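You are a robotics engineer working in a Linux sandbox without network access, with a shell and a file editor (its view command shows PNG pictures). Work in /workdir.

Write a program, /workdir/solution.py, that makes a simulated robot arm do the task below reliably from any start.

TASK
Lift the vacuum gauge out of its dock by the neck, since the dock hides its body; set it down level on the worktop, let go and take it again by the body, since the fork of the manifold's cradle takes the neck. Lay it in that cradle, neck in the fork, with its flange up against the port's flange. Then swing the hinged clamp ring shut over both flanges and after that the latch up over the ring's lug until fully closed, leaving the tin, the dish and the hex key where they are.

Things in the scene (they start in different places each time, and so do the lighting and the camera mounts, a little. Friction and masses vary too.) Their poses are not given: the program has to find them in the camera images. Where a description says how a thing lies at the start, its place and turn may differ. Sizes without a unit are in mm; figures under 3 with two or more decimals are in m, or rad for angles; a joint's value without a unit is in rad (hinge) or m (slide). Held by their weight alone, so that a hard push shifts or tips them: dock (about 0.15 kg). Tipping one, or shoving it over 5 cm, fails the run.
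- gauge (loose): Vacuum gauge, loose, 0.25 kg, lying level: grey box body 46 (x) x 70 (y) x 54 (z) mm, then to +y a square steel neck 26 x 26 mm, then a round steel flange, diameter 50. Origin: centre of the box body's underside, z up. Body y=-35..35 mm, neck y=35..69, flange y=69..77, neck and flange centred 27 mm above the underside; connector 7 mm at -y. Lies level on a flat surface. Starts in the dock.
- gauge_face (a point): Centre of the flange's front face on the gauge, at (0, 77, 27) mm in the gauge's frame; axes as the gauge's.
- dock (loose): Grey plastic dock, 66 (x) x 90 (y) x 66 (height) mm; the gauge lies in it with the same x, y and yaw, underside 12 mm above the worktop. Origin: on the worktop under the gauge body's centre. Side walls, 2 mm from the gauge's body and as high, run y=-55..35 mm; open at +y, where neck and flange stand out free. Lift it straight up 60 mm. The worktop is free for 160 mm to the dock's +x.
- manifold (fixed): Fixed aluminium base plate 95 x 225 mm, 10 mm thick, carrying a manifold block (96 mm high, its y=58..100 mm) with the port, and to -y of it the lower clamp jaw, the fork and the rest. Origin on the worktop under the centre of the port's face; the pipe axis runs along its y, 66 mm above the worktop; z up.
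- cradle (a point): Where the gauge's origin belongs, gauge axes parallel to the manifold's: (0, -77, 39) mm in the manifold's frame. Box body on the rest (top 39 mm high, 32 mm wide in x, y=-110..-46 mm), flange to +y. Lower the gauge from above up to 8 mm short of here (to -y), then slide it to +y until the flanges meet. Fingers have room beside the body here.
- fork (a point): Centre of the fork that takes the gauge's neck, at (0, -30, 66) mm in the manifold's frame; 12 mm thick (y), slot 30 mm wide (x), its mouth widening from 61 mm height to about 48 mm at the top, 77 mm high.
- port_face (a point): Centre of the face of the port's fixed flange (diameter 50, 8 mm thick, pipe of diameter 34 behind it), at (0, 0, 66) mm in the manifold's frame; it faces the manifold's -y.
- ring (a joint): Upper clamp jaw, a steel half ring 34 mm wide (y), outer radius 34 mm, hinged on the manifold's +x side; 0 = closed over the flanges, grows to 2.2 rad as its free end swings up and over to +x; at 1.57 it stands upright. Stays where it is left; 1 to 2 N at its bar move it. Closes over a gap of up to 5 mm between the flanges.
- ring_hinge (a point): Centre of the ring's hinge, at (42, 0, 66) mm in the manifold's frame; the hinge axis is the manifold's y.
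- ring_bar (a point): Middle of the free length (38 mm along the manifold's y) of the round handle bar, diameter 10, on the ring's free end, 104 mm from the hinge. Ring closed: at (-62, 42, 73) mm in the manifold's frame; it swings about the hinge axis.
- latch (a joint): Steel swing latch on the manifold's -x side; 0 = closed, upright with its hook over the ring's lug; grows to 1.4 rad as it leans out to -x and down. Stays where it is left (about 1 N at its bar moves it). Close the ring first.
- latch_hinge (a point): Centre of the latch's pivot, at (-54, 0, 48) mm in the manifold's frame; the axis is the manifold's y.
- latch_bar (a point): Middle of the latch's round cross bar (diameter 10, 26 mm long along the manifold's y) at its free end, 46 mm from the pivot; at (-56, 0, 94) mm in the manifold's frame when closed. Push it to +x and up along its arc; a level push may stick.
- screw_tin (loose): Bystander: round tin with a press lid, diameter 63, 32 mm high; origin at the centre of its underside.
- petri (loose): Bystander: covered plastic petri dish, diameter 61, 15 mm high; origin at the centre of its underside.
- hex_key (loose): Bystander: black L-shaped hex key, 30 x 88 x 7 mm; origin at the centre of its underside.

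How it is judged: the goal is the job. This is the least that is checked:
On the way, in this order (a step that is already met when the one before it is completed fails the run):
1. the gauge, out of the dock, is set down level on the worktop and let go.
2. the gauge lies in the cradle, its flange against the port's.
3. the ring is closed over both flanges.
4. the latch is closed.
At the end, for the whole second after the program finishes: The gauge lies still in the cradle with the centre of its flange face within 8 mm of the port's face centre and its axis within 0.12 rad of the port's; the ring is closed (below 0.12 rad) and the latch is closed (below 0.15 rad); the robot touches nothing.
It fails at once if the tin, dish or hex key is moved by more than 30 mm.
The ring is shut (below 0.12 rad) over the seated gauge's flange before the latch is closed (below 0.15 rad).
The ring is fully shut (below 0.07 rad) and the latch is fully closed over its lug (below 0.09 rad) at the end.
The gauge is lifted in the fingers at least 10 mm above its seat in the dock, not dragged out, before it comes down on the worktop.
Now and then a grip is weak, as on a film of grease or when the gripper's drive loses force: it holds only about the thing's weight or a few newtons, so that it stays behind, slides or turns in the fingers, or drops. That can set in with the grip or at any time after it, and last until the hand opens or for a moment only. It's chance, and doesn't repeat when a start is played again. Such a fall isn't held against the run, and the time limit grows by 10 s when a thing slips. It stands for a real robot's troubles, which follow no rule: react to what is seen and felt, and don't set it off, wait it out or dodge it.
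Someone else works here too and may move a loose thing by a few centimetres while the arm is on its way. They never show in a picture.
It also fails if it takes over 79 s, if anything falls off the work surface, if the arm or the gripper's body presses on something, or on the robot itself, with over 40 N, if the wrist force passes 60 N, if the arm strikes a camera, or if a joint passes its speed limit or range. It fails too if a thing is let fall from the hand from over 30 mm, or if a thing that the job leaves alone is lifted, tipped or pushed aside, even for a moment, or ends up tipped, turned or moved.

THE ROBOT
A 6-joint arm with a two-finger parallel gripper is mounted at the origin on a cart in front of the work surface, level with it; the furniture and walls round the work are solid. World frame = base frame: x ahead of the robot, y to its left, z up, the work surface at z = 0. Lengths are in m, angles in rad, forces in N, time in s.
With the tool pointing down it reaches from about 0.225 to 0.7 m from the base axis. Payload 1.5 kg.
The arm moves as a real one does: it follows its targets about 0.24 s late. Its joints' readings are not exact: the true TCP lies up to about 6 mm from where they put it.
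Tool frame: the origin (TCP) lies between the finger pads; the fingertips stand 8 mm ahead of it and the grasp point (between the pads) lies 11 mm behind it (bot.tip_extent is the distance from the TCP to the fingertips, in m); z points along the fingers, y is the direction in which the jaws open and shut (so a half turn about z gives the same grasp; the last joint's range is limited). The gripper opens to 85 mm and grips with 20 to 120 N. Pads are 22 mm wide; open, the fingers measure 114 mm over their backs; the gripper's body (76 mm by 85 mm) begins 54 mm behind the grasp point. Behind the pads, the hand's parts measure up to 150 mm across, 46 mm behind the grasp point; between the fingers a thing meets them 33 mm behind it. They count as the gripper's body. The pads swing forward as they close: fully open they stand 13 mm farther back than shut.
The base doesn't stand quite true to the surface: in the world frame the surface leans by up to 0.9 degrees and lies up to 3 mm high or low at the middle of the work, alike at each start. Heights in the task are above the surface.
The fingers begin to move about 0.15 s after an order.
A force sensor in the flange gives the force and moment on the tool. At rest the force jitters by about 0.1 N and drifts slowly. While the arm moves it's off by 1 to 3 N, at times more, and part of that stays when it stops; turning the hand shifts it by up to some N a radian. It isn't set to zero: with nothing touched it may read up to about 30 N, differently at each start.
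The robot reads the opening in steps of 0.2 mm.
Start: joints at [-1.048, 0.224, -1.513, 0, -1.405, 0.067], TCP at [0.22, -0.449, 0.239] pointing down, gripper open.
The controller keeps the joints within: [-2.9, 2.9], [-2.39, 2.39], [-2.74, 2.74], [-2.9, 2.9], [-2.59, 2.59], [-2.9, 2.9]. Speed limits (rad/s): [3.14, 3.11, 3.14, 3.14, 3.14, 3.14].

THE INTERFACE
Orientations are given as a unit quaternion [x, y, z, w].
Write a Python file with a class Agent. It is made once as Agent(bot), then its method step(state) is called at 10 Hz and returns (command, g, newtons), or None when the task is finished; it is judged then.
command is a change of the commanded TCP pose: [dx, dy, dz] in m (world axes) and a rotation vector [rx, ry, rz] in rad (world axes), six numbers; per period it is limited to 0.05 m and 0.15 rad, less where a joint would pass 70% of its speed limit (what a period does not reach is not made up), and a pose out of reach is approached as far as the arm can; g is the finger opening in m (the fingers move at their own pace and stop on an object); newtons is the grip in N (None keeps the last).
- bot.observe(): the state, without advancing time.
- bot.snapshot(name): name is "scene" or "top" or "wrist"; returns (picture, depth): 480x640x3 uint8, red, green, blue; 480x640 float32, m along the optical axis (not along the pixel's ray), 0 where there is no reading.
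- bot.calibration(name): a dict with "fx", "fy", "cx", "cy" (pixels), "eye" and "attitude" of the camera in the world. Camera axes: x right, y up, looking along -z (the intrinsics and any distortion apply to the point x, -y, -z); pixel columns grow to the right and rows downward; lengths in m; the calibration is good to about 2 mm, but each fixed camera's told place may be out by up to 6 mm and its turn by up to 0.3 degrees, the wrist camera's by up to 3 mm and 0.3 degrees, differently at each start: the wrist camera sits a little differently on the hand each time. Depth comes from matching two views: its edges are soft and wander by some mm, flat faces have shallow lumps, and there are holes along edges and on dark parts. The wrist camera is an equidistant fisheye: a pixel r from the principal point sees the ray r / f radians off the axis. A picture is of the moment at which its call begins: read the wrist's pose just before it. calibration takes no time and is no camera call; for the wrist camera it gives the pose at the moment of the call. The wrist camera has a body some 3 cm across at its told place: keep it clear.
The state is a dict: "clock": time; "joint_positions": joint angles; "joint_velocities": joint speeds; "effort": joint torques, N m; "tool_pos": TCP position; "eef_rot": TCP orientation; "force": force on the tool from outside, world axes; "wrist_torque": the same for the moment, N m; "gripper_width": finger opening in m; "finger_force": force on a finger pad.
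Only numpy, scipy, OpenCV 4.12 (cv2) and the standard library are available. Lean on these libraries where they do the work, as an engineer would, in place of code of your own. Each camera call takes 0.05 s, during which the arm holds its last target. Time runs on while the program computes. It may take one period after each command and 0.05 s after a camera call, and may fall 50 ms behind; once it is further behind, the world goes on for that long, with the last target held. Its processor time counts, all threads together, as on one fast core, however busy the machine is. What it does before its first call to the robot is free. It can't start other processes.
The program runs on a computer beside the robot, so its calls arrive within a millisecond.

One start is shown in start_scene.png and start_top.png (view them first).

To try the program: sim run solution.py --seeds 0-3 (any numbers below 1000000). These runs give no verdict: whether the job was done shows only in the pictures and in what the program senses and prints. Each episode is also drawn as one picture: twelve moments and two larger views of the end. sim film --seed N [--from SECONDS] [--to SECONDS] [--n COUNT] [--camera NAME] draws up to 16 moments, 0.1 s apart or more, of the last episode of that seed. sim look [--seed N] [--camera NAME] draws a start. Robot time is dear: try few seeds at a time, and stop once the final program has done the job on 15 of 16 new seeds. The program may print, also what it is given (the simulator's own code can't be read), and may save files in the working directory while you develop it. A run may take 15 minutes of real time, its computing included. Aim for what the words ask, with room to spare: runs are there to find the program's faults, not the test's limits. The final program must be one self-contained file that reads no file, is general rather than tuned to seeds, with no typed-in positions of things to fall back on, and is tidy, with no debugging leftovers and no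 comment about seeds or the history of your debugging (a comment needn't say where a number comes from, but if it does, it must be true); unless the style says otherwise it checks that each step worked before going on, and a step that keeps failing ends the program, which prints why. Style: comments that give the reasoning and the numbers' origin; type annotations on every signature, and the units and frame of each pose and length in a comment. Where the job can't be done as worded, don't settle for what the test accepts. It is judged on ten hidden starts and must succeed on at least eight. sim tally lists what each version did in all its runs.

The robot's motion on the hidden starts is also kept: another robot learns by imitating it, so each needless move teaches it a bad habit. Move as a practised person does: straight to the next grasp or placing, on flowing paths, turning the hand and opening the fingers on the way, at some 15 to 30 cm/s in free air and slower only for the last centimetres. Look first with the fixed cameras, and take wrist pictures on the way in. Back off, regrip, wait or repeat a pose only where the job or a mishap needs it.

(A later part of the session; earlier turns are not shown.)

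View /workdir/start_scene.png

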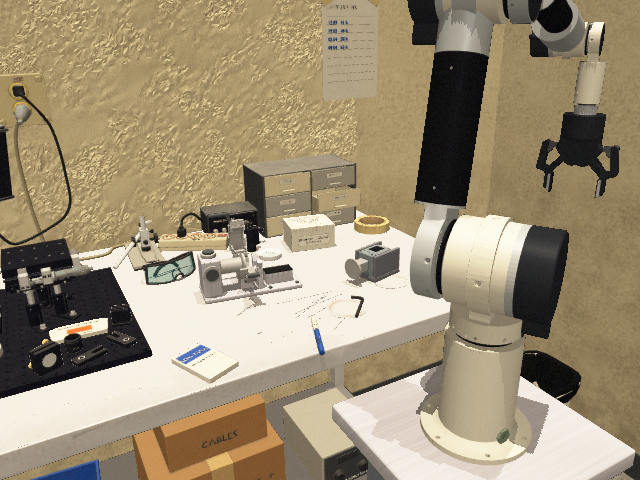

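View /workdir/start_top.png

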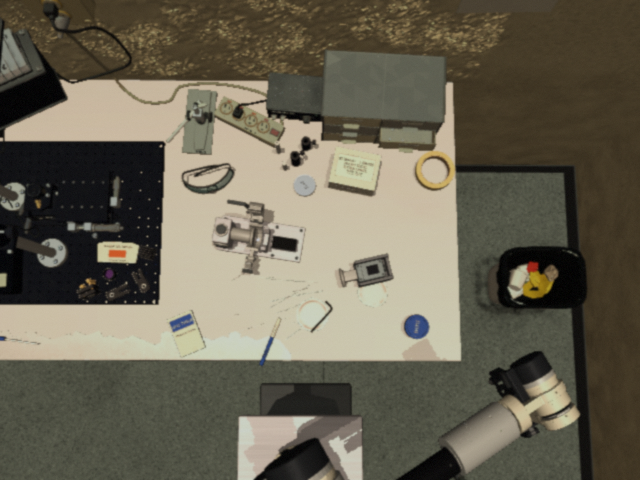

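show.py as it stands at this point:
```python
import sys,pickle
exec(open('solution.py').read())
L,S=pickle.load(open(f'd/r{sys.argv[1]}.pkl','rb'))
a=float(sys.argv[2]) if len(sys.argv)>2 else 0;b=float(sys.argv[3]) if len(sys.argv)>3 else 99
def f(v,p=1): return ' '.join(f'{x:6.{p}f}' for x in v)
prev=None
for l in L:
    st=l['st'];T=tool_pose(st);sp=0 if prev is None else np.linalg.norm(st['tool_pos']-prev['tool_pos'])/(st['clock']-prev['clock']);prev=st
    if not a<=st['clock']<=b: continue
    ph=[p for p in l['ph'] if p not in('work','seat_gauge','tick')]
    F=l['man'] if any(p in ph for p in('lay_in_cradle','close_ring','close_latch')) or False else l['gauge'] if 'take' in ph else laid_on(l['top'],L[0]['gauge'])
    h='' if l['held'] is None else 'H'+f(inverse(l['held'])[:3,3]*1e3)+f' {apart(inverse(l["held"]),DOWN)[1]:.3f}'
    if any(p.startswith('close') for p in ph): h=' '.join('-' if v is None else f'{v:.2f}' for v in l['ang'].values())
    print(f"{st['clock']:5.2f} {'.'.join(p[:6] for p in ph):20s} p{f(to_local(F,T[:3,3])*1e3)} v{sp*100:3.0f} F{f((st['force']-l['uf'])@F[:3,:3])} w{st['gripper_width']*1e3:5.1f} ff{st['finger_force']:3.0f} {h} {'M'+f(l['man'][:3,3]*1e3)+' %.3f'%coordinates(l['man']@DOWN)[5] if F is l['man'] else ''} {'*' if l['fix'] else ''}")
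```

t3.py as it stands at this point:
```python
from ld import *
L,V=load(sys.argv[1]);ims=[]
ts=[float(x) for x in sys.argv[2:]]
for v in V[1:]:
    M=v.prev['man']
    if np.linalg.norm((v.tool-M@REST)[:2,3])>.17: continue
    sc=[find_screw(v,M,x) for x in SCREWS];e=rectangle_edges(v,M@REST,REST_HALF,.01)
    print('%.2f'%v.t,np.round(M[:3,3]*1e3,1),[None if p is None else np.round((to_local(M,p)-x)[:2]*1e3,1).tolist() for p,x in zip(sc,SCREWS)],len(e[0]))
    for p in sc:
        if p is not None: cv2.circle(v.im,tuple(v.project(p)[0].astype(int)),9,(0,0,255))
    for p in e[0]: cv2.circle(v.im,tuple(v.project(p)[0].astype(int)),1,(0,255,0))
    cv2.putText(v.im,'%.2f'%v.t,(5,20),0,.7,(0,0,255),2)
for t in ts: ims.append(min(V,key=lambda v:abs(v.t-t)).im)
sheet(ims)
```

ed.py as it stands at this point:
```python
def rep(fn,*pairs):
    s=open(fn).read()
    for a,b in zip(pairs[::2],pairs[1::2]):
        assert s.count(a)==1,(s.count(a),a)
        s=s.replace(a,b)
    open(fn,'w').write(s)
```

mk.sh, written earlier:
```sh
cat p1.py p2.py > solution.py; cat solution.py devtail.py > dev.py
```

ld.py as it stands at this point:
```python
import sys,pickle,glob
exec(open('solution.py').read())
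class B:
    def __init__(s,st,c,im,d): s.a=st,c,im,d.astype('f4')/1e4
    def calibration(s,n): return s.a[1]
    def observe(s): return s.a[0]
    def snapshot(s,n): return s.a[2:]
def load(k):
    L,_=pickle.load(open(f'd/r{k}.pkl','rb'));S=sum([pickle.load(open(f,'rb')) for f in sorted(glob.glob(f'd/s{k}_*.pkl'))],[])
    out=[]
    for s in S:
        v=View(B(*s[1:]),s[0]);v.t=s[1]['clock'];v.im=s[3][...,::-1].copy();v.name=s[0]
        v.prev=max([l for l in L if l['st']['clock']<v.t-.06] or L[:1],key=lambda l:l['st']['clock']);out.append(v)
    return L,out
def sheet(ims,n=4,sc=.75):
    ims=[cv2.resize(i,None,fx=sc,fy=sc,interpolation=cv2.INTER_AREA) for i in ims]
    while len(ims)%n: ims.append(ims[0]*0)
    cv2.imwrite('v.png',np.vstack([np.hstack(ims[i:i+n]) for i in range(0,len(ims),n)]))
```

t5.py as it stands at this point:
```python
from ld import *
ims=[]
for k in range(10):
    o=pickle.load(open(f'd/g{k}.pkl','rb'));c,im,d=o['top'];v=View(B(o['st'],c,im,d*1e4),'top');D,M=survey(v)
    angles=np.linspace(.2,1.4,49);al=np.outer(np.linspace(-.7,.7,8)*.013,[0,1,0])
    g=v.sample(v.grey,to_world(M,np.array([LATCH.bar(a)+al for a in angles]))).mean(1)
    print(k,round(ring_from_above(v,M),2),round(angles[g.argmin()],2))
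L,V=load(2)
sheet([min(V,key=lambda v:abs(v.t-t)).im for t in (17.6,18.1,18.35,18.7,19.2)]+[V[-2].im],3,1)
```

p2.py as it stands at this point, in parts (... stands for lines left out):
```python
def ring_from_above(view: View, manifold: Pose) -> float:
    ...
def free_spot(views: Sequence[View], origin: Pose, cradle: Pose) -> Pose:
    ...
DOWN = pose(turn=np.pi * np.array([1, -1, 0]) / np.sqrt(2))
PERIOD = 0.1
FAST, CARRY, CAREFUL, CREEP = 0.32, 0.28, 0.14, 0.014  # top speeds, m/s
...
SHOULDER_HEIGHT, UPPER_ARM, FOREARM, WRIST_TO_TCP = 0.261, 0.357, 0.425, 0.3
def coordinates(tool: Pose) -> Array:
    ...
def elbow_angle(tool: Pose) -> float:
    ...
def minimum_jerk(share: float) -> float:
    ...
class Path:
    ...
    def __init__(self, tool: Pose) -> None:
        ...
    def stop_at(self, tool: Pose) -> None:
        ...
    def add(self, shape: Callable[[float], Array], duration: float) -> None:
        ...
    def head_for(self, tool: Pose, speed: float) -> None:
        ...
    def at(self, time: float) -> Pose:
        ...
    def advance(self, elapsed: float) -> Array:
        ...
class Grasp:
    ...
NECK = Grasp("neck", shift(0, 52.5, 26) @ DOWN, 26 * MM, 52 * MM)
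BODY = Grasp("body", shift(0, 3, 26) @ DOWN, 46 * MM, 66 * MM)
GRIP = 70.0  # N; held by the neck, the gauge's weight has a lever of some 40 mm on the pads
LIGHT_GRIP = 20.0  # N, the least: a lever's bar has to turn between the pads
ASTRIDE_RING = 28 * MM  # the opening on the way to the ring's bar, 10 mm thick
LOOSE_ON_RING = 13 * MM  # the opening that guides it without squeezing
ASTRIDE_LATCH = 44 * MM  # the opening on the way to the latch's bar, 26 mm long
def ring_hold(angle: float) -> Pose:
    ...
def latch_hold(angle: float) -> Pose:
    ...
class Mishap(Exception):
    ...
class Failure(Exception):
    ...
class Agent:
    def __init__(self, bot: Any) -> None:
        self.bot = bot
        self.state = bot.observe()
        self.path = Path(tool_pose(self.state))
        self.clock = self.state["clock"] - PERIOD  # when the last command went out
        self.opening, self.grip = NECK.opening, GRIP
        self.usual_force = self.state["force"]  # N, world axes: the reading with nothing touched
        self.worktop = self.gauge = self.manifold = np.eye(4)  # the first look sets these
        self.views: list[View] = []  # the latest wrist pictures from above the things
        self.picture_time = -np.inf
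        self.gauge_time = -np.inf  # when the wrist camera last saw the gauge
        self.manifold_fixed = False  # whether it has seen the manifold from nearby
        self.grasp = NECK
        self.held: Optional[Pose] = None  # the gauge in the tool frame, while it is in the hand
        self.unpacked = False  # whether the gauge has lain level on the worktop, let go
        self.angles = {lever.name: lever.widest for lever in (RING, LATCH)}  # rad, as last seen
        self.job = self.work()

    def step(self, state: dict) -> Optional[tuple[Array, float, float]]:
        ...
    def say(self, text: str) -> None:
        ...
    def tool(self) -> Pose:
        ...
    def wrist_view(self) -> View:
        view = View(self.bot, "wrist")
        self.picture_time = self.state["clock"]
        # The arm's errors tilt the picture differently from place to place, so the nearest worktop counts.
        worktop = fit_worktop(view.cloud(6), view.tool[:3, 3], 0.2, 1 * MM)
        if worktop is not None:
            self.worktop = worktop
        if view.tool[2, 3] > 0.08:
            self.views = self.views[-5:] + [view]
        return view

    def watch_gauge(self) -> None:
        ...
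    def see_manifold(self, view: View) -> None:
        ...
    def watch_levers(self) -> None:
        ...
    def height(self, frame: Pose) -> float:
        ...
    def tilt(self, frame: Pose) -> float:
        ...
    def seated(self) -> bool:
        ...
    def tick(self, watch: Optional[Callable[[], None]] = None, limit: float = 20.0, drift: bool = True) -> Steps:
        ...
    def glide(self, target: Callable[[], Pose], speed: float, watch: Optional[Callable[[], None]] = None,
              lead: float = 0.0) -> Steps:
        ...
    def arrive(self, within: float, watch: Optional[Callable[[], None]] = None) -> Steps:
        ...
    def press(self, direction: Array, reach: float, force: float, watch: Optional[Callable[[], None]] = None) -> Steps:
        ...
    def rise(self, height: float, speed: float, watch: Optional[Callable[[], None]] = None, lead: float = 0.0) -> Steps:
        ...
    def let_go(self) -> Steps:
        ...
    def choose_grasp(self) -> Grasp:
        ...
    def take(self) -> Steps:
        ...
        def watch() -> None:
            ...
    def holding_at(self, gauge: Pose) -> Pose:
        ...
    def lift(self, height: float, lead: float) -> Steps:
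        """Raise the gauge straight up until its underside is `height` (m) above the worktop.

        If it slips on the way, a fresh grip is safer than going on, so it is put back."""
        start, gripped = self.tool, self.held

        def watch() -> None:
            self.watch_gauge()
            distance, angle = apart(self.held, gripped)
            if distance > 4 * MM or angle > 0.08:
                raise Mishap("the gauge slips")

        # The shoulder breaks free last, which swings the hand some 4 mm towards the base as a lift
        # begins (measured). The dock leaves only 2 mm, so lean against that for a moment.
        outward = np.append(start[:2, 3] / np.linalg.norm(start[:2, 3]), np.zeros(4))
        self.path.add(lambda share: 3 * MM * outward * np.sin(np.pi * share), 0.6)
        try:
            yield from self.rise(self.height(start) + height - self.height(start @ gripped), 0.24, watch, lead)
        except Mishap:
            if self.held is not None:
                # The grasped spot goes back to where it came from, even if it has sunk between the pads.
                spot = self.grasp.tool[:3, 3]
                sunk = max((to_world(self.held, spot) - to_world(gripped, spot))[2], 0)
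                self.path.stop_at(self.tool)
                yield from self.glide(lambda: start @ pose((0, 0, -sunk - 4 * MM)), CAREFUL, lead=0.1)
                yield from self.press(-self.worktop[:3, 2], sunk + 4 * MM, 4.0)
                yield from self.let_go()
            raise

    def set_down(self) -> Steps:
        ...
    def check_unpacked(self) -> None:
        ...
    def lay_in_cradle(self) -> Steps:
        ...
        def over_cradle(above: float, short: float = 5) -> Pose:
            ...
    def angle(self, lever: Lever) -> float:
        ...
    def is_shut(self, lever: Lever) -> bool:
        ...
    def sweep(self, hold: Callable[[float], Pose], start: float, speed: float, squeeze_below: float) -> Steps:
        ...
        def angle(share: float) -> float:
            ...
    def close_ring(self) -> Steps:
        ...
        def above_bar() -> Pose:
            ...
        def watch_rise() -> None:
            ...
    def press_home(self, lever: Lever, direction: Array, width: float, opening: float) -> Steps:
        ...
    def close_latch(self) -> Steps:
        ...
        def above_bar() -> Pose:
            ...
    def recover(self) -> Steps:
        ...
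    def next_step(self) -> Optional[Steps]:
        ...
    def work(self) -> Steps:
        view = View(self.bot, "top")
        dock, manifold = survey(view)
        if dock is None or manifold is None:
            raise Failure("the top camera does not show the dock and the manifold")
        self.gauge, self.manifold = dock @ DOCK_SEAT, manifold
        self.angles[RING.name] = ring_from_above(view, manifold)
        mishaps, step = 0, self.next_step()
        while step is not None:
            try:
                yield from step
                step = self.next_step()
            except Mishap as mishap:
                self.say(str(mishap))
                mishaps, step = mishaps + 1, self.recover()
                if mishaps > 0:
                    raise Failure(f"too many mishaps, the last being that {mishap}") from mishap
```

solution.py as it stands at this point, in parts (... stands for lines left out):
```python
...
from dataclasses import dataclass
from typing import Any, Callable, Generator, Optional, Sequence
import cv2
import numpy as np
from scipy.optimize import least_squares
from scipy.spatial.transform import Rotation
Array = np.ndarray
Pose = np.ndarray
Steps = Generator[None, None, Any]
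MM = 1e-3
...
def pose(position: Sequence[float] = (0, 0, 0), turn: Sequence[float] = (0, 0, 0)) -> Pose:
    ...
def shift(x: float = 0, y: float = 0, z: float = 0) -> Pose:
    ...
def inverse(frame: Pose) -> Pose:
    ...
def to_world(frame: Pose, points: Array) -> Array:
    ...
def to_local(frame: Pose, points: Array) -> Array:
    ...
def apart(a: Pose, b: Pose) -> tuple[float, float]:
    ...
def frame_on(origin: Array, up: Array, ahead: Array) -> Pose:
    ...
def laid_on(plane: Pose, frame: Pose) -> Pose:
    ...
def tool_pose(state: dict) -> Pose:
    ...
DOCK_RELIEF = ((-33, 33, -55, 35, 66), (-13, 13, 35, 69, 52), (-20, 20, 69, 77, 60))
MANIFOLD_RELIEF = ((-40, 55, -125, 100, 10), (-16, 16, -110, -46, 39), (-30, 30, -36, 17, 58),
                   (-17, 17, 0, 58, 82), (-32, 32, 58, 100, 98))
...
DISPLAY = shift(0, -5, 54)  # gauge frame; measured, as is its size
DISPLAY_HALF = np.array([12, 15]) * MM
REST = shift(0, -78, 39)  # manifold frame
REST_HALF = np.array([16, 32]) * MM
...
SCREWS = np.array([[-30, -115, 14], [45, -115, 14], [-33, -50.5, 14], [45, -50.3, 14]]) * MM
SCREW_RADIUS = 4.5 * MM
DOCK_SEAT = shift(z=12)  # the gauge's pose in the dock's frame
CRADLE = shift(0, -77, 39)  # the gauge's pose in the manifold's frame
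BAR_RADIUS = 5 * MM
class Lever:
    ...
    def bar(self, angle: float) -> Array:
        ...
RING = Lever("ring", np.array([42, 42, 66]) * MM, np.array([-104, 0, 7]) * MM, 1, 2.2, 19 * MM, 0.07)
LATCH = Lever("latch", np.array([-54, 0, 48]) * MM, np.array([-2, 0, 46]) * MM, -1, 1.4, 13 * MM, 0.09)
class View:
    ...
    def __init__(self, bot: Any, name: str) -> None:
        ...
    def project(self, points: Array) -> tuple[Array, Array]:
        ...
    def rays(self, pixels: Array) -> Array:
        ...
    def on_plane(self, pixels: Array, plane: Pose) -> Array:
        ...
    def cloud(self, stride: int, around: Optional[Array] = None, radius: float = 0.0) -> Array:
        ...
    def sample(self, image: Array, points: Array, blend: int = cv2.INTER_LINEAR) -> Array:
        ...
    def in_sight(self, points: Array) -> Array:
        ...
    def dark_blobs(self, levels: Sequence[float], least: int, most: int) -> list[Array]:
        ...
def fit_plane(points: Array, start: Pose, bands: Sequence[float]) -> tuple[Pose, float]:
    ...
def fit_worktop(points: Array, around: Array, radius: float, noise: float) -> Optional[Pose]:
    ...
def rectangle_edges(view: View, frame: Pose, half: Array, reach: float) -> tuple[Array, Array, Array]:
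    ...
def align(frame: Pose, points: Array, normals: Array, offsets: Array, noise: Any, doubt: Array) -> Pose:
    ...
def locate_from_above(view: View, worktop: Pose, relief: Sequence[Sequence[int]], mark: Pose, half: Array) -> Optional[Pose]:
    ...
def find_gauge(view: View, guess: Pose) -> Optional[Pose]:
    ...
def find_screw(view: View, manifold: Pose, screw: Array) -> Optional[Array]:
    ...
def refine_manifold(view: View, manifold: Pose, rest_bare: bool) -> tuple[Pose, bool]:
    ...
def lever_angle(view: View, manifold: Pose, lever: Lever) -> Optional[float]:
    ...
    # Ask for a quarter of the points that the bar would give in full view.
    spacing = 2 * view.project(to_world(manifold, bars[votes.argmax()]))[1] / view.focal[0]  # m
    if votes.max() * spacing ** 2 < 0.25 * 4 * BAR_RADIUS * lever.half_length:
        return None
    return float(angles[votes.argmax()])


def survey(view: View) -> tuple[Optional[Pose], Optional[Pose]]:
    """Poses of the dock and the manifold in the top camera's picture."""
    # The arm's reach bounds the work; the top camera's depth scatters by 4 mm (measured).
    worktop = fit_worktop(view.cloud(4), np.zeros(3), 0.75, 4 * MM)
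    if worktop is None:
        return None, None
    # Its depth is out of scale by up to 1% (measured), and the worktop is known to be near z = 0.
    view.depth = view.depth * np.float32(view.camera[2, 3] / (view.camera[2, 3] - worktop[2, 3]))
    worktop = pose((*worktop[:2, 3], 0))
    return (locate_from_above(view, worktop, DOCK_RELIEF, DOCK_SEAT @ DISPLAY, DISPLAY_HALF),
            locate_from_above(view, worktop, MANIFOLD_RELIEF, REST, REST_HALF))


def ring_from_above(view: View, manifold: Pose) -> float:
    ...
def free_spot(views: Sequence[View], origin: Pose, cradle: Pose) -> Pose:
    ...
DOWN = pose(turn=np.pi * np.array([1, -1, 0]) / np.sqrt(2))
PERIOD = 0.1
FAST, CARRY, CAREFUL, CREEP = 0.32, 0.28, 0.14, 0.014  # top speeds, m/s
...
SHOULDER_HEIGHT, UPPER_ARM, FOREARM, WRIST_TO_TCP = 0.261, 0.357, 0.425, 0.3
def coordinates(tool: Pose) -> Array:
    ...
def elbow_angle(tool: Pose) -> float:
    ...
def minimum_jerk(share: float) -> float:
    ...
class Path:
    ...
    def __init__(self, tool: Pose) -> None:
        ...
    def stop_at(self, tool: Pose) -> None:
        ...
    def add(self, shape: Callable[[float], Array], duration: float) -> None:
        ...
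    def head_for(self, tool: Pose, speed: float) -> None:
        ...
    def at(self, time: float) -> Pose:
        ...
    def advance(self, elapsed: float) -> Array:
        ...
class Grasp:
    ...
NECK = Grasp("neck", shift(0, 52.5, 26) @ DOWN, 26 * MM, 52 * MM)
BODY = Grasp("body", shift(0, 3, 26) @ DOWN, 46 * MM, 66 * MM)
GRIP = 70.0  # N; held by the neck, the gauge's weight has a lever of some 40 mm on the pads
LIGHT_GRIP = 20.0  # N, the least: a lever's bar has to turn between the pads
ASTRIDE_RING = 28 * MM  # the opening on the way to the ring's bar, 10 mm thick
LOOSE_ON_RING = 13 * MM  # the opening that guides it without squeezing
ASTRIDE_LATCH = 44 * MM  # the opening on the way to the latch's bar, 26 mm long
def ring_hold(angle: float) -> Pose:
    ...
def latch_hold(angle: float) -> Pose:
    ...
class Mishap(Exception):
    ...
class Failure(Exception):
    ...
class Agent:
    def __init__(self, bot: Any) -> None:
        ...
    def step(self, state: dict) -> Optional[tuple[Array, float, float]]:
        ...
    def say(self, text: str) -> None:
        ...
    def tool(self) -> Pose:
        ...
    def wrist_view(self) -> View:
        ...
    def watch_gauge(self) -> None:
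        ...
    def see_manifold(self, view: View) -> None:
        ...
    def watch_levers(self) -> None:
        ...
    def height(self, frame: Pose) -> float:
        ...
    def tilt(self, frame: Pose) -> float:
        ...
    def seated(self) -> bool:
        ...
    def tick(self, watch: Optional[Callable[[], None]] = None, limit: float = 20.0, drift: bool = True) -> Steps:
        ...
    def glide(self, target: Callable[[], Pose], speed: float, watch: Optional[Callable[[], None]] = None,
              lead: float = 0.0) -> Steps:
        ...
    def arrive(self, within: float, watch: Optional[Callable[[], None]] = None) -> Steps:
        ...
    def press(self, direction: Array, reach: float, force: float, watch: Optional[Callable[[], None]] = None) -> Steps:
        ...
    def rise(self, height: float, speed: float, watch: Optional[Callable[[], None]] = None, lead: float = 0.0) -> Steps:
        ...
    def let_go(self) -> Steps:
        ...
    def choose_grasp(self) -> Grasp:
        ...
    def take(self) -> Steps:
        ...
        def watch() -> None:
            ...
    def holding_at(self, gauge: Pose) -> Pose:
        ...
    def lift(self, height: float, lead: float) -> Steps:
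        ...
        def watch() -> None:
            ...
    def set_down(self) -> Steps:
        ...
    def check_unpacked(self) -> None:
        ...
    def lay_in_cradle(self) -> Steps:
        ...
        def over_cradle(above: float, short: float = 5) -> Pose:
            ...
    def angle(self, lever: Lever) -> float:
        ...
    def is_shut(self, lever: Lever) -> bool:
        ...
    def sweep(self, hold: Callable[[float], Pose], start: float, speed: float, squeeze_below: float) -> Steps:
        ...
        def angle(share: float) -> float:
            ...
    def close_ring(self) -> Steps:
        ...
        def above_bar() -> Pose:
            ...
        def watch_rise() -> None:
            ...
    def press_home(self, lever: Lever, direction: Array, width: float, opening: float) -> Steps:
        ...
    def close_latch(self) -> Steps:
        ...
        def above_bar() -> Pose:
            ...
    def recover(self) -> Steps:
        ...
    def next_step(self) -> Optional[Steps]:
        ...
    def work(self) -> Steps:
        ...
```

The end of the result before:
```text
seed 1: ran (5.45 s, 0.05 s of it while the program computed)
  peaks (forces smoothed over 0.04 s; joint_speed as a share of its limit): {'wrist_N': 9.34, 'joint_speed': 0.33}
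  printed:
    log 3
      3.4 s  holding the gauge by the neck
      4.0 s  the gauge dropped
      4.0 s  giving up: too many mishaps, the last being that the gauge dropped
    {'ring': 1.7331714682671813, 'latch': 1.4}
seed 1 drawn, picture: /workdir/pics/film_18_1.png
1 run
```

```bash
cd /workdir; python3 show.py 3 3.2 5; sim run dev.py --seeds 1; python3 show.py 4 8 30; python3 t3.py 4 9 9.25 9.5 9.75 10 10.25 10.5 10.75
```

View /workdir/v.png

```text
 3.25 take                 p   0.8   52.1   27.2 v  0 F  -0.1    0.3    9.8 w 24.6 ff 70   
 3.35 set_do.lift.rise.glide p  12.8   46.7   39.8 v  0 F  -0.8   -0.5    9.2 w 24.6 ff 70 H  -2.3   52.4   27.0 0.027  
 3.50 set_do.lift.rise.glide p  12.8   46.7   39.6 v  0 F   0.1    0.1   -0.2 w 25.8 ff  8 H  -2.3   52.4   27.0 0.027  
 3.60 set_do.lift.rise.glide p  12.8   46.7   39.6 v  0 F   0.1    0.0   -0.2 w 25.9 ff  6 H  -2.4   52.6   27.0 0.003  
 3.75 set_do.lift.rise.glide p  10.7   47.3   43.8 v  3 F   0.3    0.2   -1.0 w 25.9 ff  6 H  -2.4   52.6   27.0 0.003  
 3.85 set_do.lift.glide    p  11.9   46.9   58.5 v 15 F  -0.3    0.1   -0.1 w 25.9 ff  2 H  -2.2   52.1   45.8 0.010  
 4.00                      p  14.5   45.9   86.1 v 19 F  -0.4   -0.0    1.5 w  3.8 ff  0   
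seed 1: ran (5.45 s, 0.05 s of it while the program computed)
  peaks (forces smoothed over 0.04 s; joint_speed as a share of its limit): {'wrist_N': 9.34, 'joint_speed': 0.33}
  printed:
    log 4
      3.4 s  holding the gauge by the neck
      4.0 s  the gauge dropped
      4.0 s  giving up: too many mishaps, the last being that the gauge dropped
    {'ring': 1.7331714682671813, 'latch': 1.4}
seed 1 drawn, picture: /workdir/pics/film_19_1.png
1 run
```

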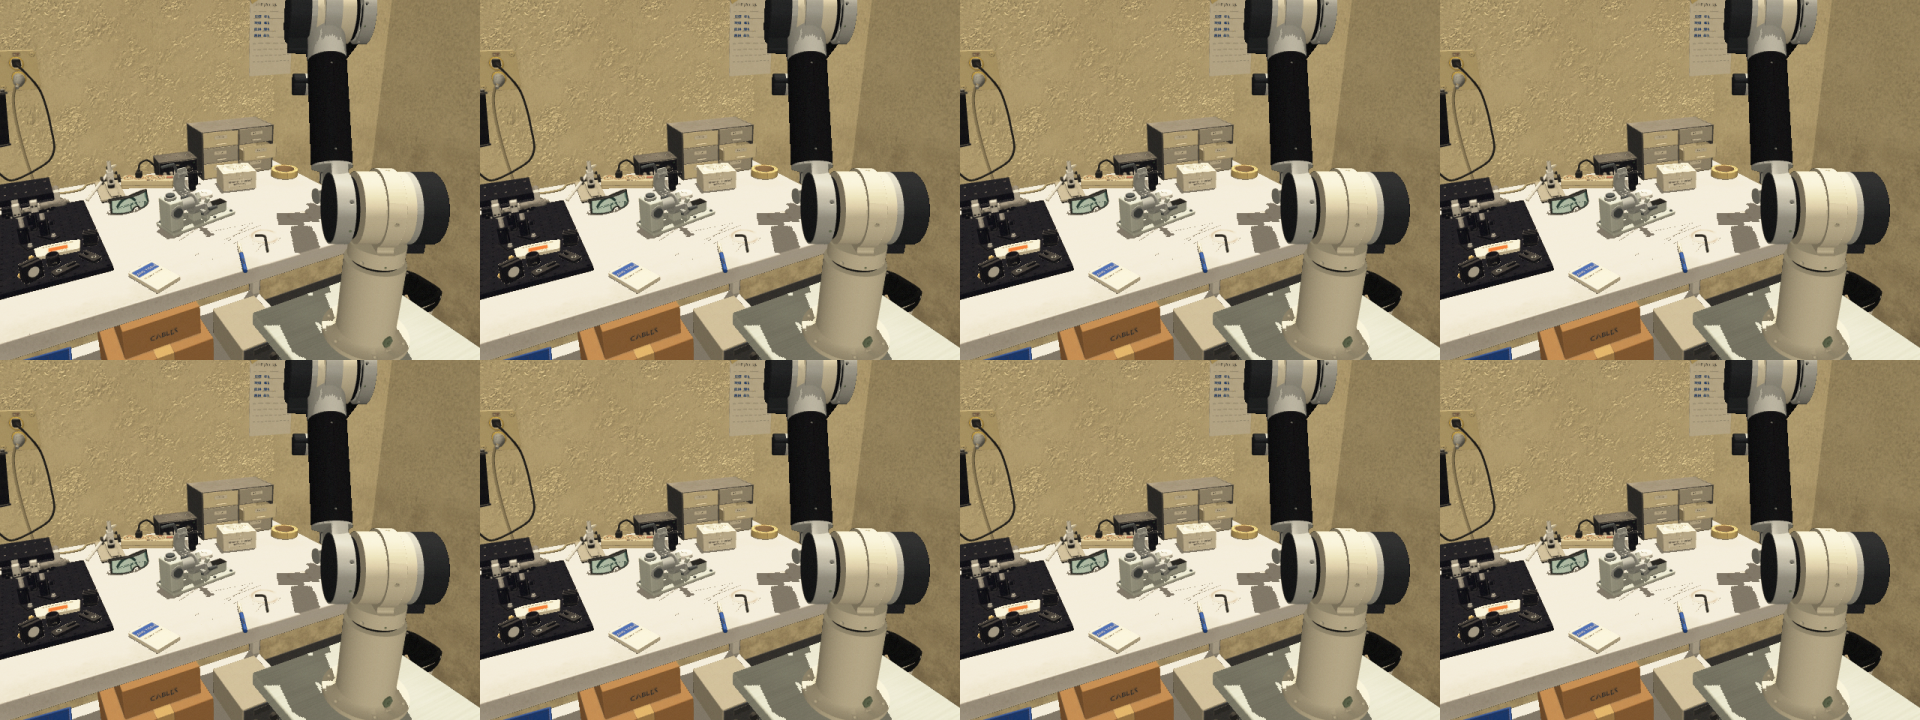

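```bash
cd /workdir; python3 show.py 4 2.3 5; sim tally
```

```text
 2.35 take.glide           p   3.0   50.9   81.2 v 12 F  -0.1   -0.1    0.4 w 52.0 ff  0   
 2.45 take.glide           p   2.5   51.6   64.6 v 17 F  -0.2   -0.5   -0.1 w 52.0 ff  0   
 2.60 take.arrive          p   1.4   52.1   41.9 v 15 F  -0.3    0.2   -0.4 w 52.0 ff  0   
 2.70 take.arrive          p   1.0   52.3   33.9 v  8 F  -0.0   -0.2    0.1 w 52.0 ff  0   
 2.85 take                 p   1.0   52.2   29.3 v  3 F   0.2    0.1    0.1 w 52.0 ff  0   
 2.95 take                 p   0.9   52.2   28.1 v  1 F  -0.4   -0.0   -0.1 w 52.0 ff  0   
 3.05 take                 p   0.8   52.3   27.5 v  1 F  -0.2   -0.1   -0.0 w 46.1 ff  0   
 3.15 take                 p   0.6   52.3   27.1 v  0 F  -6.2    1.4    3.1 w 31.2 ff  1   
 3.25 take                 p   0.8   52.1   27.2 v  0 F  -0.1    0.3    9.8 w 24.6 ff 70   
 3.35 set_do.lift.rise.glide p  12.8   46.7   39.8 v  0 F  -0.8   -0.5    9.2 w 24.6 ff 70 H  -2.3   52.4   27.0 0.027  
 3.50 set_do.lift.rise.glide p  12.8   46.7   39.6 v  0 F   0.2    0.1    0.2 w 25.8 ff 15 H  -2.3   52.4   27.0 0.027  
 3.60 set_do.lift.rise.glide p  12.8   46.7   39.6 v  0 F   0.1   -0.1   -0.2 w 25.8 ff 14 H  -2.5   52.6   27.0 0.003  
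 3.75 set_do.lift.rise.glide p  10.6   47.3   43.7 v  3 F   0.3    0.3   -1.8 w 25.8 ff 12 H  -2.5   52.6   27.0 0.003  
 3.85 set_do.lift.glide    p  11.9   46.9   58.4 v 15 F  -0.3    0.1   -0.4 w 25.8 ff  5 H  -2.3   52.0   45.7 0.010  
 4.00                      p  14.5   45.9   86.2 v 19 F  -0.4   -0.0    1.5 w  3.2 ff  0   
version 1, grab.py: 10 runs, on seeds 0-9; peak wrist force 0 N, highest fall 0 mm, largest shift of a thing to be left alone 0 mm
version 2, survey.py: 1 runs, on seeds 0; peak wrist force 1 N, highest fall 0 mm, largest shift of a thing to be left alone 0 mm
version 3, survey.py: 1 runs, on seeds 0; peak wrist force 1 N, highest fall 0 mm, largest shift of a thing to be left alone 0 mm
version 4, dev.py: 1 runs, on seeds 0; peak wrist force 23 N, highest fall 0 mm, largest shift of a thing to be left alone 3 mm
version 5, dev.py: 1 runs, on seeds 0; peak wrist force 22 N, highest fall 0 mm, largest shift of a thing to be left alone 3 mm
version 6, dev.py: 1 runs, on seeds 0; peak wrist force 25 N, highest fall 0 mm, largest shift of a thing to be left alone 2 mm
version 7, dev.py: 1 runs, on seeds 0; peak wrist force 26 N, highest fall 0 mm, largest shift of a thing to be left alone 1 mm
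version 8, dev.py: 1 runs, on seeds 1; peak wrist force 59 N, highest fall 3 mm, largest shift of a thing to be left alone 0 mm
version 9, dev.py: 2 runs, on seeds 1; peak wrist force 9 N, highest fall 0 mm, largest shift of a thing to be left alone 3 mm
The program as it stands hasn't run.
```

```bash
cd /workdir; python3 - <<'E'
from ed import rep
rep('p1.py','''def survey(view''','''def camera_side_error(view: View, opening: float) -> float:
    """How much farther along the tool's y (m) the wrist camera sits than it is told to.

    With the fingers `opening` (m) apart, the camera sees each black pad meet its grey carrier
    1.3 mm (measured) behind the pad's face. These two lines lie symmetrically about the tool."""
    half = opening / 2 + 1.3 * MM
    z, y = np.mgrid[-30:-15, -7:7:0.1] * MM
    lines = []
    for side in (1, -1):
        strip = to_world(view.tool, np.dstack([0 * y + 11 * MM, side * (half + y), z]))
        profile = np.log(view.sample(view.grey, strip).mean(0) + 5)
        lines.append(side * (half + y[0, 5 + (profile[10:] - profile[:-10]).argmax()]))
    told = to_local(view.tool, view.camera[:3, 3])[1]
    scale = 2 * half / (lines[0] - lines[1])  # takes out the camera's errors along x and z
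    error = scale * (told - np.mean(lines)) - told
    return float(error) if abs(error) < 4 * MM and abs(scale - 1) < 0.08 else 0.0  # more is a misreading


def survey(view''')
E
sh mk.sh; cat > t6.py <<'E'
exec(open('ld.py').read().replace("open('solution.py').read()","open('solution.py').read().replace('    return float(error) if','    print(np.round(lines,4),round(scale,3),end=\" \");return float(error) if')"))
for k in range(10):
    o=pickle.load(open(f'd/g{k}.pkl','rb'));c,im,d=o['wrist'];v=View(B(o['st'],c,im,d*1e4),'wrist');print(k,round(camera_side_error(v,o['st']['gripper_width'])*1e3,2))
E
python3 t6.py
```

```text
[ 0.0443 -0.0419] 1.021 0 -0.82
[ 0.0415 -0.0453] 1.014 1 2.2
[ 0.0434 -0.042 ] 1.03 2 -0.13
[ 0.0442 -0.0448] 0.989 3 0.08
[ 0.0443 -0.0453] 0.982 4 0.14
[ 0.0456 -0.0465] 0.956 5 -0.44
[ 0.0448 -0.0436] 0.995 6 -0.69
[ 0.043  -0.0453] 0.997 7 1.08
[ 0.0425 -0.0451] 1.005 8 1.39
[ 0.0451 -0.0504] 0.921 9 0.91
```

```bash
cd /workdir; python3 - <<'E'
from ed import rep
rep('p1.py','''        profile = np.log(view.sample(view.grey, strip).mean(0) + 5)
        lines.append(side * (half + y[0, 5 + (profile[10:] - profile[:-10]).argmax()]))
''','''        grey = view.sample(view.grey, strip).mean(0) + 5
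        inner, outer = grey[:-10], grey[10:]  # 1 mm apart
        on_pad = inner < 1.4 * grey[:60].min()
        lines.append(side * (half + y[0, 5 + (on_pad * outer / inner).argmax()]))
''')
rep('p2.py','''        view = View(self.bot, "wrist")
        self.picture_time''','''        view = View(self.bot, "wrist")
        view.camera[:3, 3] += view.tool[:3, 1] * self.camera_error
        self.picture_time''',
'''        self.picture_time = -np.inf
''','''        self.camera_error = 0.0  # m, along the tool's y
        self.picture_time = -np.inf
''','''        mishaps, step = 0''','''        self.camera_error = camera_side_error(View(self.bot, "wrist"), self.state["gripper_width"])
        mishaps, step = 0''',"if mishaps > 0","if mishaps > 1",
'''        # The shoulder breaks free last, which swings the hand some 4 mm towards the base as a lift
        # begins (measured). The dock leaves only 2 mm, so lean against that for a moment.
        outward = np.append(start[:2, 3] / np.linalg.norm(start[:2, 3]), np.zeros(4))
        self.path.add(lambda share: 3 * MM * outward * np.sin(np.pi * share), 0.6)
''','''        # The wrist starts before the shoulder, which swings the hand some 4 mm towards the base as a
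        # lift begins (measured). The dock leaves only 2 mm, so hold the wrist back for a moment.
        outward = np.append(start[:2, 3], 0) / np.linalg.norm(start[:2, 3])
        swing = 3.5 * MM * np.append(outward, np.cross(outward, (0, 0, 1)) / WRIST_TO_TCP)
        self.path.add(lambda share: swing * np.sin(np.pi * share) ** 2, 0.55)
''')
E
sh mk.sh; python3 t6.py;  sim run dev.py --seeds 1; python3 show.py 5 3 30
```

```text
[ 0.0443 -0.0419] 1.021 0 -0.82
[ 0.0415 -0.0453] 1.014 1 2.2
[ 0.0434 -0.042 ] 1.03 2 -0.13
[ 0.0442 -0.0448] 0.989 3 0.08
[ 0.0443 -0.0453] 0.982 4 0.14
[ 0.0456 -0.0465] 0.956 5 -0.44
[ 0.0448 -0.0435] 0.997 6 -0.71
[ 0.043  -0.0453] 0.997 7 1.08
[ 0.0425 -0.045 ] 1.006 8 1.37
[ 0.0451 -0.0436] 0.992 9 -0.9
seed 1: ran (13.65 s, 0.05 s of it while the program computed)
  peaks (forces smoothed over 0.04 s; joint_speed as a share of its limit): {'wrist_N': 31.96, 'joint_speed': 0.35}
  printed:
    log 5
      3.4 s  holding the gauge by the neck
      6.2 s  the gauge lies on the worktop
      7.3 s  holding the gauge by the body
     10.8 s  met a force of 30 N
     12.2 s  the gauge slips
     12.2 s  giving up: too many mishaps, the last being that the gauge slips
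    {'ring': 1.7331714682671813, 'latch': 1.4}
seed 1 drawn, picture: /workdir/pics/film_20_1.png
1 run
 3.00 take                 p   0.8   52.2   28.1 v  1 F  -0.6   -0.1    0.2 w 52.0 ff  0   
 3.10 take                 p   0.7   52.1   27.5 v  1 F  -0.3    0.0    0.2 w 46.1 ff  0   
 3.20 take                 p   0.6   52.1   27.1 v  0 F   0.2    0.2    0.1 w 31.2 ff  0   
 3.30 take                 p   0.7   52.1   27.2 v  0 F  -0.1   -0.7    9.1 w 24.6 ff 71   
 3.40 set_do.lift.rise.glide p  10.6   46.6   39.7 v  0 F  -0.3   -0.5    8.4 w 24.6 ff 71 H  -0.3   52.1   27.0 0.010  
 3.55 set_do.lift.rise.glide p  10.6   46.6   39.7 v  0 F   0.0   -0.2    7.2 w 24.6 ff 71 H  -0.3   52.1   27.0 0.010  
 3.65 set_do.lift.rise.glide p  10.5   46.6   39.7 v  0 F  -0.1   -0.2    6.0 w 24.6 ff 71 H  -0.2   52.1   26.9 0.009  
 3.80 set_do.lift.rise.glide p   9.6   47.1   43.4 v  3 F   0.6    0.2   -4.7 w 24.6 ff 69 H  -0.2   52.1   26.9 0.009  
 3.90 set_do.glide         p   8.3   47.6   56.8 v 13 F  -0.8    0.1   -4.0 w 24.6 ff 69 H  -0.3   52.2   27.4 0.008  
 4.05 set_do.glide         p  10.3   46.9   85.6 v 19 F   0.2    0.3   -1.1 w 24.6 ff 69 H  -0.3   52.2   27.4 0.008  
 4.15 set_do.glide         p  10.6   48.0   99.5 v 14 F   0.0   -0.4   -0.7 w 24.6 ff 69 H  -0.3   52.2   27.3 0.008  
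 4.30 set_do.glide         p  17.5   53.5  114.7 v 12 F  -0.2   -0.2   -1.1 w 24.6 ff 69 H  -0.3   52.2   27.3 0.008  
 4.40 set_do.glide         p  28.6   62.6  123.0 v 16 F  -0.4   -0.2    0.9 w 24.6 ff 69 H  -0.0   52.1   27.2 0.009  
 4.55 set_do.glide         p  52.4   84.0  126.1 v 21 F   0.8    0.3   -0.1 w 24.6 ff 69 H  -0.0   52.1   27.2 0.009  
 4.65 set_do.glide         p  69.1  100.2  126.8 v 23 F   0.3   -0.4   -0.2 w 24.6 ff 69 H  -0.1   52.1   27.2 0.011  
 4.80 set_do.glide         p  93.9  123.5  125.9 v 23 F   0.1    0.6    0.1 w 24.6 ff 69 H  -0.1   52.1   27.2 0.011  
 4.90 set_do.glide         p 103.8  133.3  122.1 v 14 F  -0.2    0.2    0.2 w 24.6 ff 69 H   0.1   52.1   27.1 0.014  
 5.05 set_do.glide         p 109.2  140.7  105.6 v 13 F  -0.8   -0.1   -0.4 w 24.6 ff 69 H   0.1   52.1   27.1 0.014  
 5.15 set_do.glide         p 114.8  141.7   92.7 v 14 F   0.6   -0.2    0.6 w 24.6 ff 69 H   0.1   52.0   27.0 0.015  
 5.30 set_do.glide         p 116.3  142.4   66.8 v 17 F  -0.2   -0.3   -0.4 w 24.6 ff 69 H   0.1   52.0   27.0 0.015  
 5.40 set_do.press         p 115.8  142.6   51.9 v 15 F  -0.0   -0.2   -0.6 w 24.6 ff 69 H   0.1   52.1   27.0 0.016  
 5.55 set_do.press         p 114.6  143.0   37.1 v 10 F   0.5    0.5   -0.2 w 24.6 ff 69 H   0.1   52.1   27.0 0.016  
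 5.65 set_do.press         p 114.7  143.1   32.7 v  4 F  -0.1    0.6   -0.6 w 24.6 ff 69 H   0.1   52.1   27.0 0.016  
 5.75 set_do.press         p 114.8  143.2   30.0 v  3 F   0.1    1.1    0.1 w 24.6 ff 69 H   0.1   52.1   27.0 0.016  
 5.85 set_do.let_go        p 114.7  143.3   27.8 v  2 F  -0.7    1.8    7.5 w 24.6 ff 70   
 5.95 set_do.let_go        p 114.7  143.3   27.7 v  0 F  -2.5    2.1   13.1 w 24.6 ff 71   
 6.05 set_do.let_go        p 115.1  143.2   27.5 v  0 F   0.2    0.6    3.0 w 30.6 ff  0   
 6.15 take.glide           p  -0.1   52.4   26.9 v  0 F   0.0    0.0    0.0 w 45.3 ff  0   
 6.30 take.glide           p  -0.1   52.4   26.9 v  0 F   0.1   -0.0    0.2 w 65.6 ff  0   
 6.40 take.glide           p  -0.2   52.3   26.9 v  0 F   0.2    0.5    0.2 w 65.9 ff  0   
 6.55 take.glide           p  -1.9   43.2   26.4 v  6 F  -0.0    0.6   -0.0 w 65.9 ff  0   
 6.65 take.glide           p  -0.6   30.8   27.0 v 13 F   0.1   -0.6   -0.1 w 65.9 ff  0   
 6.80 take.arrive          p   0.1   12.8   26.4 v 12 F  -0.1   -0.2   -0.7 w 65.9 ff  0   
 6.90 take                 p   0.1    7.1   26.0 v  6 F   0.1   -0.2   -0.0 w 65.9 ff  0   
 7.05 take                 p   0.3    4.2   26.3 v  2 F   0.7   -0.1    0.1 w 65.9 ff  0   
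 7.15 take                 p   0.4    3.6   26.4 v  1 F   0.2    0.0    0.4 w 60.2 ff  0   
 7.25 take                 p   0.5    3.3   26.6 v  0 F   1.3    3.3   23.1 w 45.6 ff 28   
 7.35 lay_in.lift.rise.glide p -49.4 -380.8   27.3 v  0 F  -0.0   -0.4    1.5 w 45.1 ff 75 H  -0.2    3.3   26.7 0.003 M 580.8  115.0    2.6 0.208 
 7.50 lay_in.lift.rise.glide p -49.4 -380.8   27.3 v  0 F   0.0    0.2    2.1 w 45.1 ff 75 H  -0.2    3.3   26.7 0.003 M 580.8  115.0    2.6 0.208 
 7.60 lay_in.lift.rise.glide p -49.4 -380.9   27.3 v  0 F   0.3   -0.1   -0.8 w 45.1 ff 75 H  -0.2    3.3   26.8 0.002 M 580.8  115.0    2.4 0.207 
 7.75 lay_in.lift.rise.glide p -50.2 -381.0   32.0 v  3 F  -0.3   -0.6   -2.0 w 45.1 ff 75 H  -0.2    3.3   26.8 0.002 M 580.8  115.0    2.4 0.207 
 7.85 lay_in.glide         p -49.6 -381.4   47.1 v 15 F  -0.4    0.7   -1.6 w 45.1 ff 75 H  -0.3    3.3   26.8 0.003 M 580.8  115.0    2.4 0.207 
 8.00 lay_in.glide         p -48.5 -382.3   78.3 v 21 F   0.1    0.1    0.2 w 45.1 ff 75 H  -0.3    3.3   26.8 0.003 M 580.8  115.0    2.4 0.207 
 8.10 lay_in.glide         p -49.3 -381.9   95.0 v 17 F  -0.2   -0.1   -0.0 w 45.1 ff 75 H  -0.2    3.3   26.7 0.002 M 580.8  115.0    2.3 0.207 
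 8.25 lay_in.glide         p -50.3 -381.3  113.9 v 13 F  -0.3   -0.4   -0.1 w 45.1 ff 75 H  -0.2    3.3   26.7 0.002 M 580.8  115.0    2.3 0.207 
 8.35 lay_in.glide         p -48.6 -377.9  121.2 v  8 F  -0.0   -0.4   -0.1 w 45.1 ff 75 H  -0.1    3.3   26.8 0.006 M 580.8  115.0    2.2 0.207 
 8.50 lay_in.glide         p -46.2 -362.7  124.9 v 11 F   0.6   -0.2   -0.2 w 45.1 ff 75 H  -0.1    3.3   26.8 0.006 M 580.8  115.0    2.2 0.207 
 8.60 lay_in.glide         p -45.1 -347.6  124.3 v 15 F  -0.1    0.6   -0.5 w 45.1 ff 75 H  -0.3    3.4   26.8 0.004 M 580.8  115.0    2.3 0.208 
 8.75 lay_in.glide         p -40.2 -319.9  124.7 v 19 F   0.5   -0.3    0.2 w 45.1 ff 75 H  -0.3    3.4   26.8 0.004 M 580.8  115.0    2.3 0.208 
 8.85 lay_in.glide         p -36.2 -298.4  125.0 v 22 F   0.2   -0.6    0.1 w 45.1 ff 75 H  -0.2    3.4   26.8 0.003 M 580.8  115.0    2.4 0.208 
 9.00 lay_in.glide         p -30.0 -260.3  125.1 v 26 F   0.0    0.0   -0.2 w 45.1 ff 75 H  -0.2    3.4   26.8 0.003 M 580.8  115.0    2.4 0.208 
 9.10 lay_in.glide         p -25.4 -234.3  125.2 v 26 F   0.1   -0.1   -0.0 w 45.1 ff 75 H  -0.3    3.4   26.7 0.006 M 580.8  115.0    2.6 0.208 
 9.25 lay_in.glide         p -19.0 -193.7  125.2 v 27 F   0.8    0.6    0.4 w 45.1 ff 75 H  -0.3    3.4   26.7 0.006 M 580.8  115.0    2.6 0.208 
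 9.35 lay_in.glide         p -15.0 -169.1  125.3 v 25 F  -0.2   -0.2   -0.0 w 45.1 ff 75 H  -0.4    3.4   26.8 0.007 M 580.8  115.0    2.6 0.208 
 9.50 lay_in.glide         p  -9.8 -134.9  125.2 v 23 F   0.3    0.5   -0.3 w 45.1 ff 75 H  -0.4    3.4   26.8 0.007 M 580.8  115.0    2.6 0.208 
 9.60 lay_in               p  -7.2 -116.9  125.3 v 18 F   0.2    0.5    0.3 w 45.1 ff 75 H  -0.4    3.4   26.7 0.007 M 580.8  115.0    2.6 0.208 
 9.75 lay_in               p  -3.5  -96.7  125.0 v 14 F   0.2    0.1    0.3 w 45.1 ff 75 H  -0.4    3.4   26.7 0.007 M 580.8  115.0    2.6 0.208 
 9.85 lay_in.glide         p -10.8  -82.3  125.0 v  8 F   0.1   -0.2   -0.1 w 45.1 ff 75 H  -0.3    3.3   26.7 0.006 M 588.7  110.3    2.6 0.231 *
10.00 lay_in.glide         p  -9.7  -76.0  125.1 v  4 F   0.3   -0.1   -0.4 w 45.1 ff 75 H  -0.3    3.3   26.7 0.006 M 588.7  110.3    2.6 0.231 *
10.10 lay_in.glide         p  -9.6  -74.2  125.1 v  2 F   0.1   -0.1   -0.1 w 45.1 ff 75 H  -0.3    3.2   26.7 0.006 M 588.7  110.0    2.6 0.234 *
10.25 lay_in.glide         p  -8.5  -73.7  123.3 v  1 F  -0.0   -0.1    0.3 w 45.1 ff 75 H  -0.3    3.2   26.7 0.006 M 588.7  110.0    2.6 0.234 *
10.35 lay_in.glide         p  -6.7  -73.9  117.8 v  6 F  -0.0   -0.2    0.3 w 45.1 ff 75 H  -0.2    3.2   26.7 0.004 M 588.5  110.0    2.6 0.236 *
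10.50 lay_in.glide         p  -4.2  -74.2  107.4 v  7 F  -4.6   -2.8   15.8 w 45.1 ff 78 H  -0.2    3.2   26.7 0.004 M 588.5  110.0    2.6 0.236 *
10.60 lay_in.glide         p  -1.5  -74.3   99.4 v  9 F  -0.7   -1.6   14.0 w 45.1 ff 79 H  -0.5   -0.0   26.8 0.229 M 588.5  109.8    2.6 0.237 *
10.75 recove               p  61.5  393.1   87.2 v  8 F  -5.8   -1.5   29.6 w 45.1 ff 84 H  -0.5   -0.0   26.8 0.229  *
10.85 recove               p  63.6  388.2   82.3 v  7 F  -3.3   -6.5   32.2 w 45.1 ff 86 H  -0.5   -0.0   26.8 0.229  *
10.95 recove               p  65.9  388.2   81.2 v  2 F  14.0   -6.6   10.8 w 45.1 ff 83 H  -0.5   -0.0   26.8 0.229  *
11.05 lay_in.lift.rise.glide p   2.6  -82.3   81.5 v  0 F   0.0    0.0    0.0 w 45.1 ff 82 H  -0.5   -0.0   26.8 0.229 M 588.5  109.8    2.6 0.237 *
11.15 lay_in.lift.glide    p   1.6  -82.1   81.9 v  1 F  -0.1   -0.2   -5.5 w 45.1 ff 82 H  -0.3   -3.4   27.3 0.460 M 588.4  109.8    2.5 0.237 *
11.30 lay_in.lift.glide    p   1.1  -81.8   82.4 v  1 F  -0.9    0.6   -5.9 w 45.1 ff 81 H  -0.3   -3.4   27.3 0.460 M 588.4  109.8    2.5 0.237 *
11.40 lay_in.lift.press    p   1.1  -81.8   82.5 v  0 F  -0.7    2.5   -2.9 w 45.1 ff 82 H  -0.3   -3.4   27.3 0.460 M 588.4  109.8    2.5 0.237 *
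11.50 lay_in.lift.press    p   1.0  -82.2   82.6 v  0 F  -2.9   12.1   -3.1 w 45.1 ff 82 H  -0.3   -3.4   27.3 0.460 M 588.4  109.8    2.5 0.237 *
11.60 lay_in.lift.press    p   1.2  -82.6   82.9 v  1 F  -4.7   13.7   -3.1 w 45.1 ff 82 H  -0.3   -3.4   27.3 0.460 M 588.4  109.8    2.5 0.237 *
11.70 lay_in.lift.press    p   2.5  -82.7   83.1 v  1 F  -4.5   13.1   -3.4 w 45.1 ff 82 H  -0.3   -3.4   27.3 0.460 M 588.4  109.8    2.5 0.237 *
11.80 lay_in.lift.press    p   3.0  -82.8   82.9 v  1 F  -3.8   12.8   -2.5 w 45.1 ff 82 H  -0.3   -3.4   27.3 0.460 M 588.4  109.8    2.5 0.237 *
11.90 lay_in.lift.press    p   3.0  -82.8   82.3 v  1 F  -3.4   12.5   -1.8 w 45.1 ff 82 H  -0.3   -3.4   27.3 0.460 M 588.4  109.8    2.5 0.237 *
12.00 lay_in.lift.let_go   p   2.9  -82.8   82.2 v  0 F  -3.2   11.3   -1.1 w 45.1 ff 82  M 588.4  109.8    2.5 0.237 *
12.10 lay_in.lift.let_go   p   2.9  -82.8   82.1 v  0 F  -3.4   11.8   -0.7 w 45.1 ff 82  M 588.4  109.8    2.5 0.237 *
12.20                      p  66.3  388.1   82.0 v  0 F   0.0    0.0    0.0 w 51.0 ff  0   *
```

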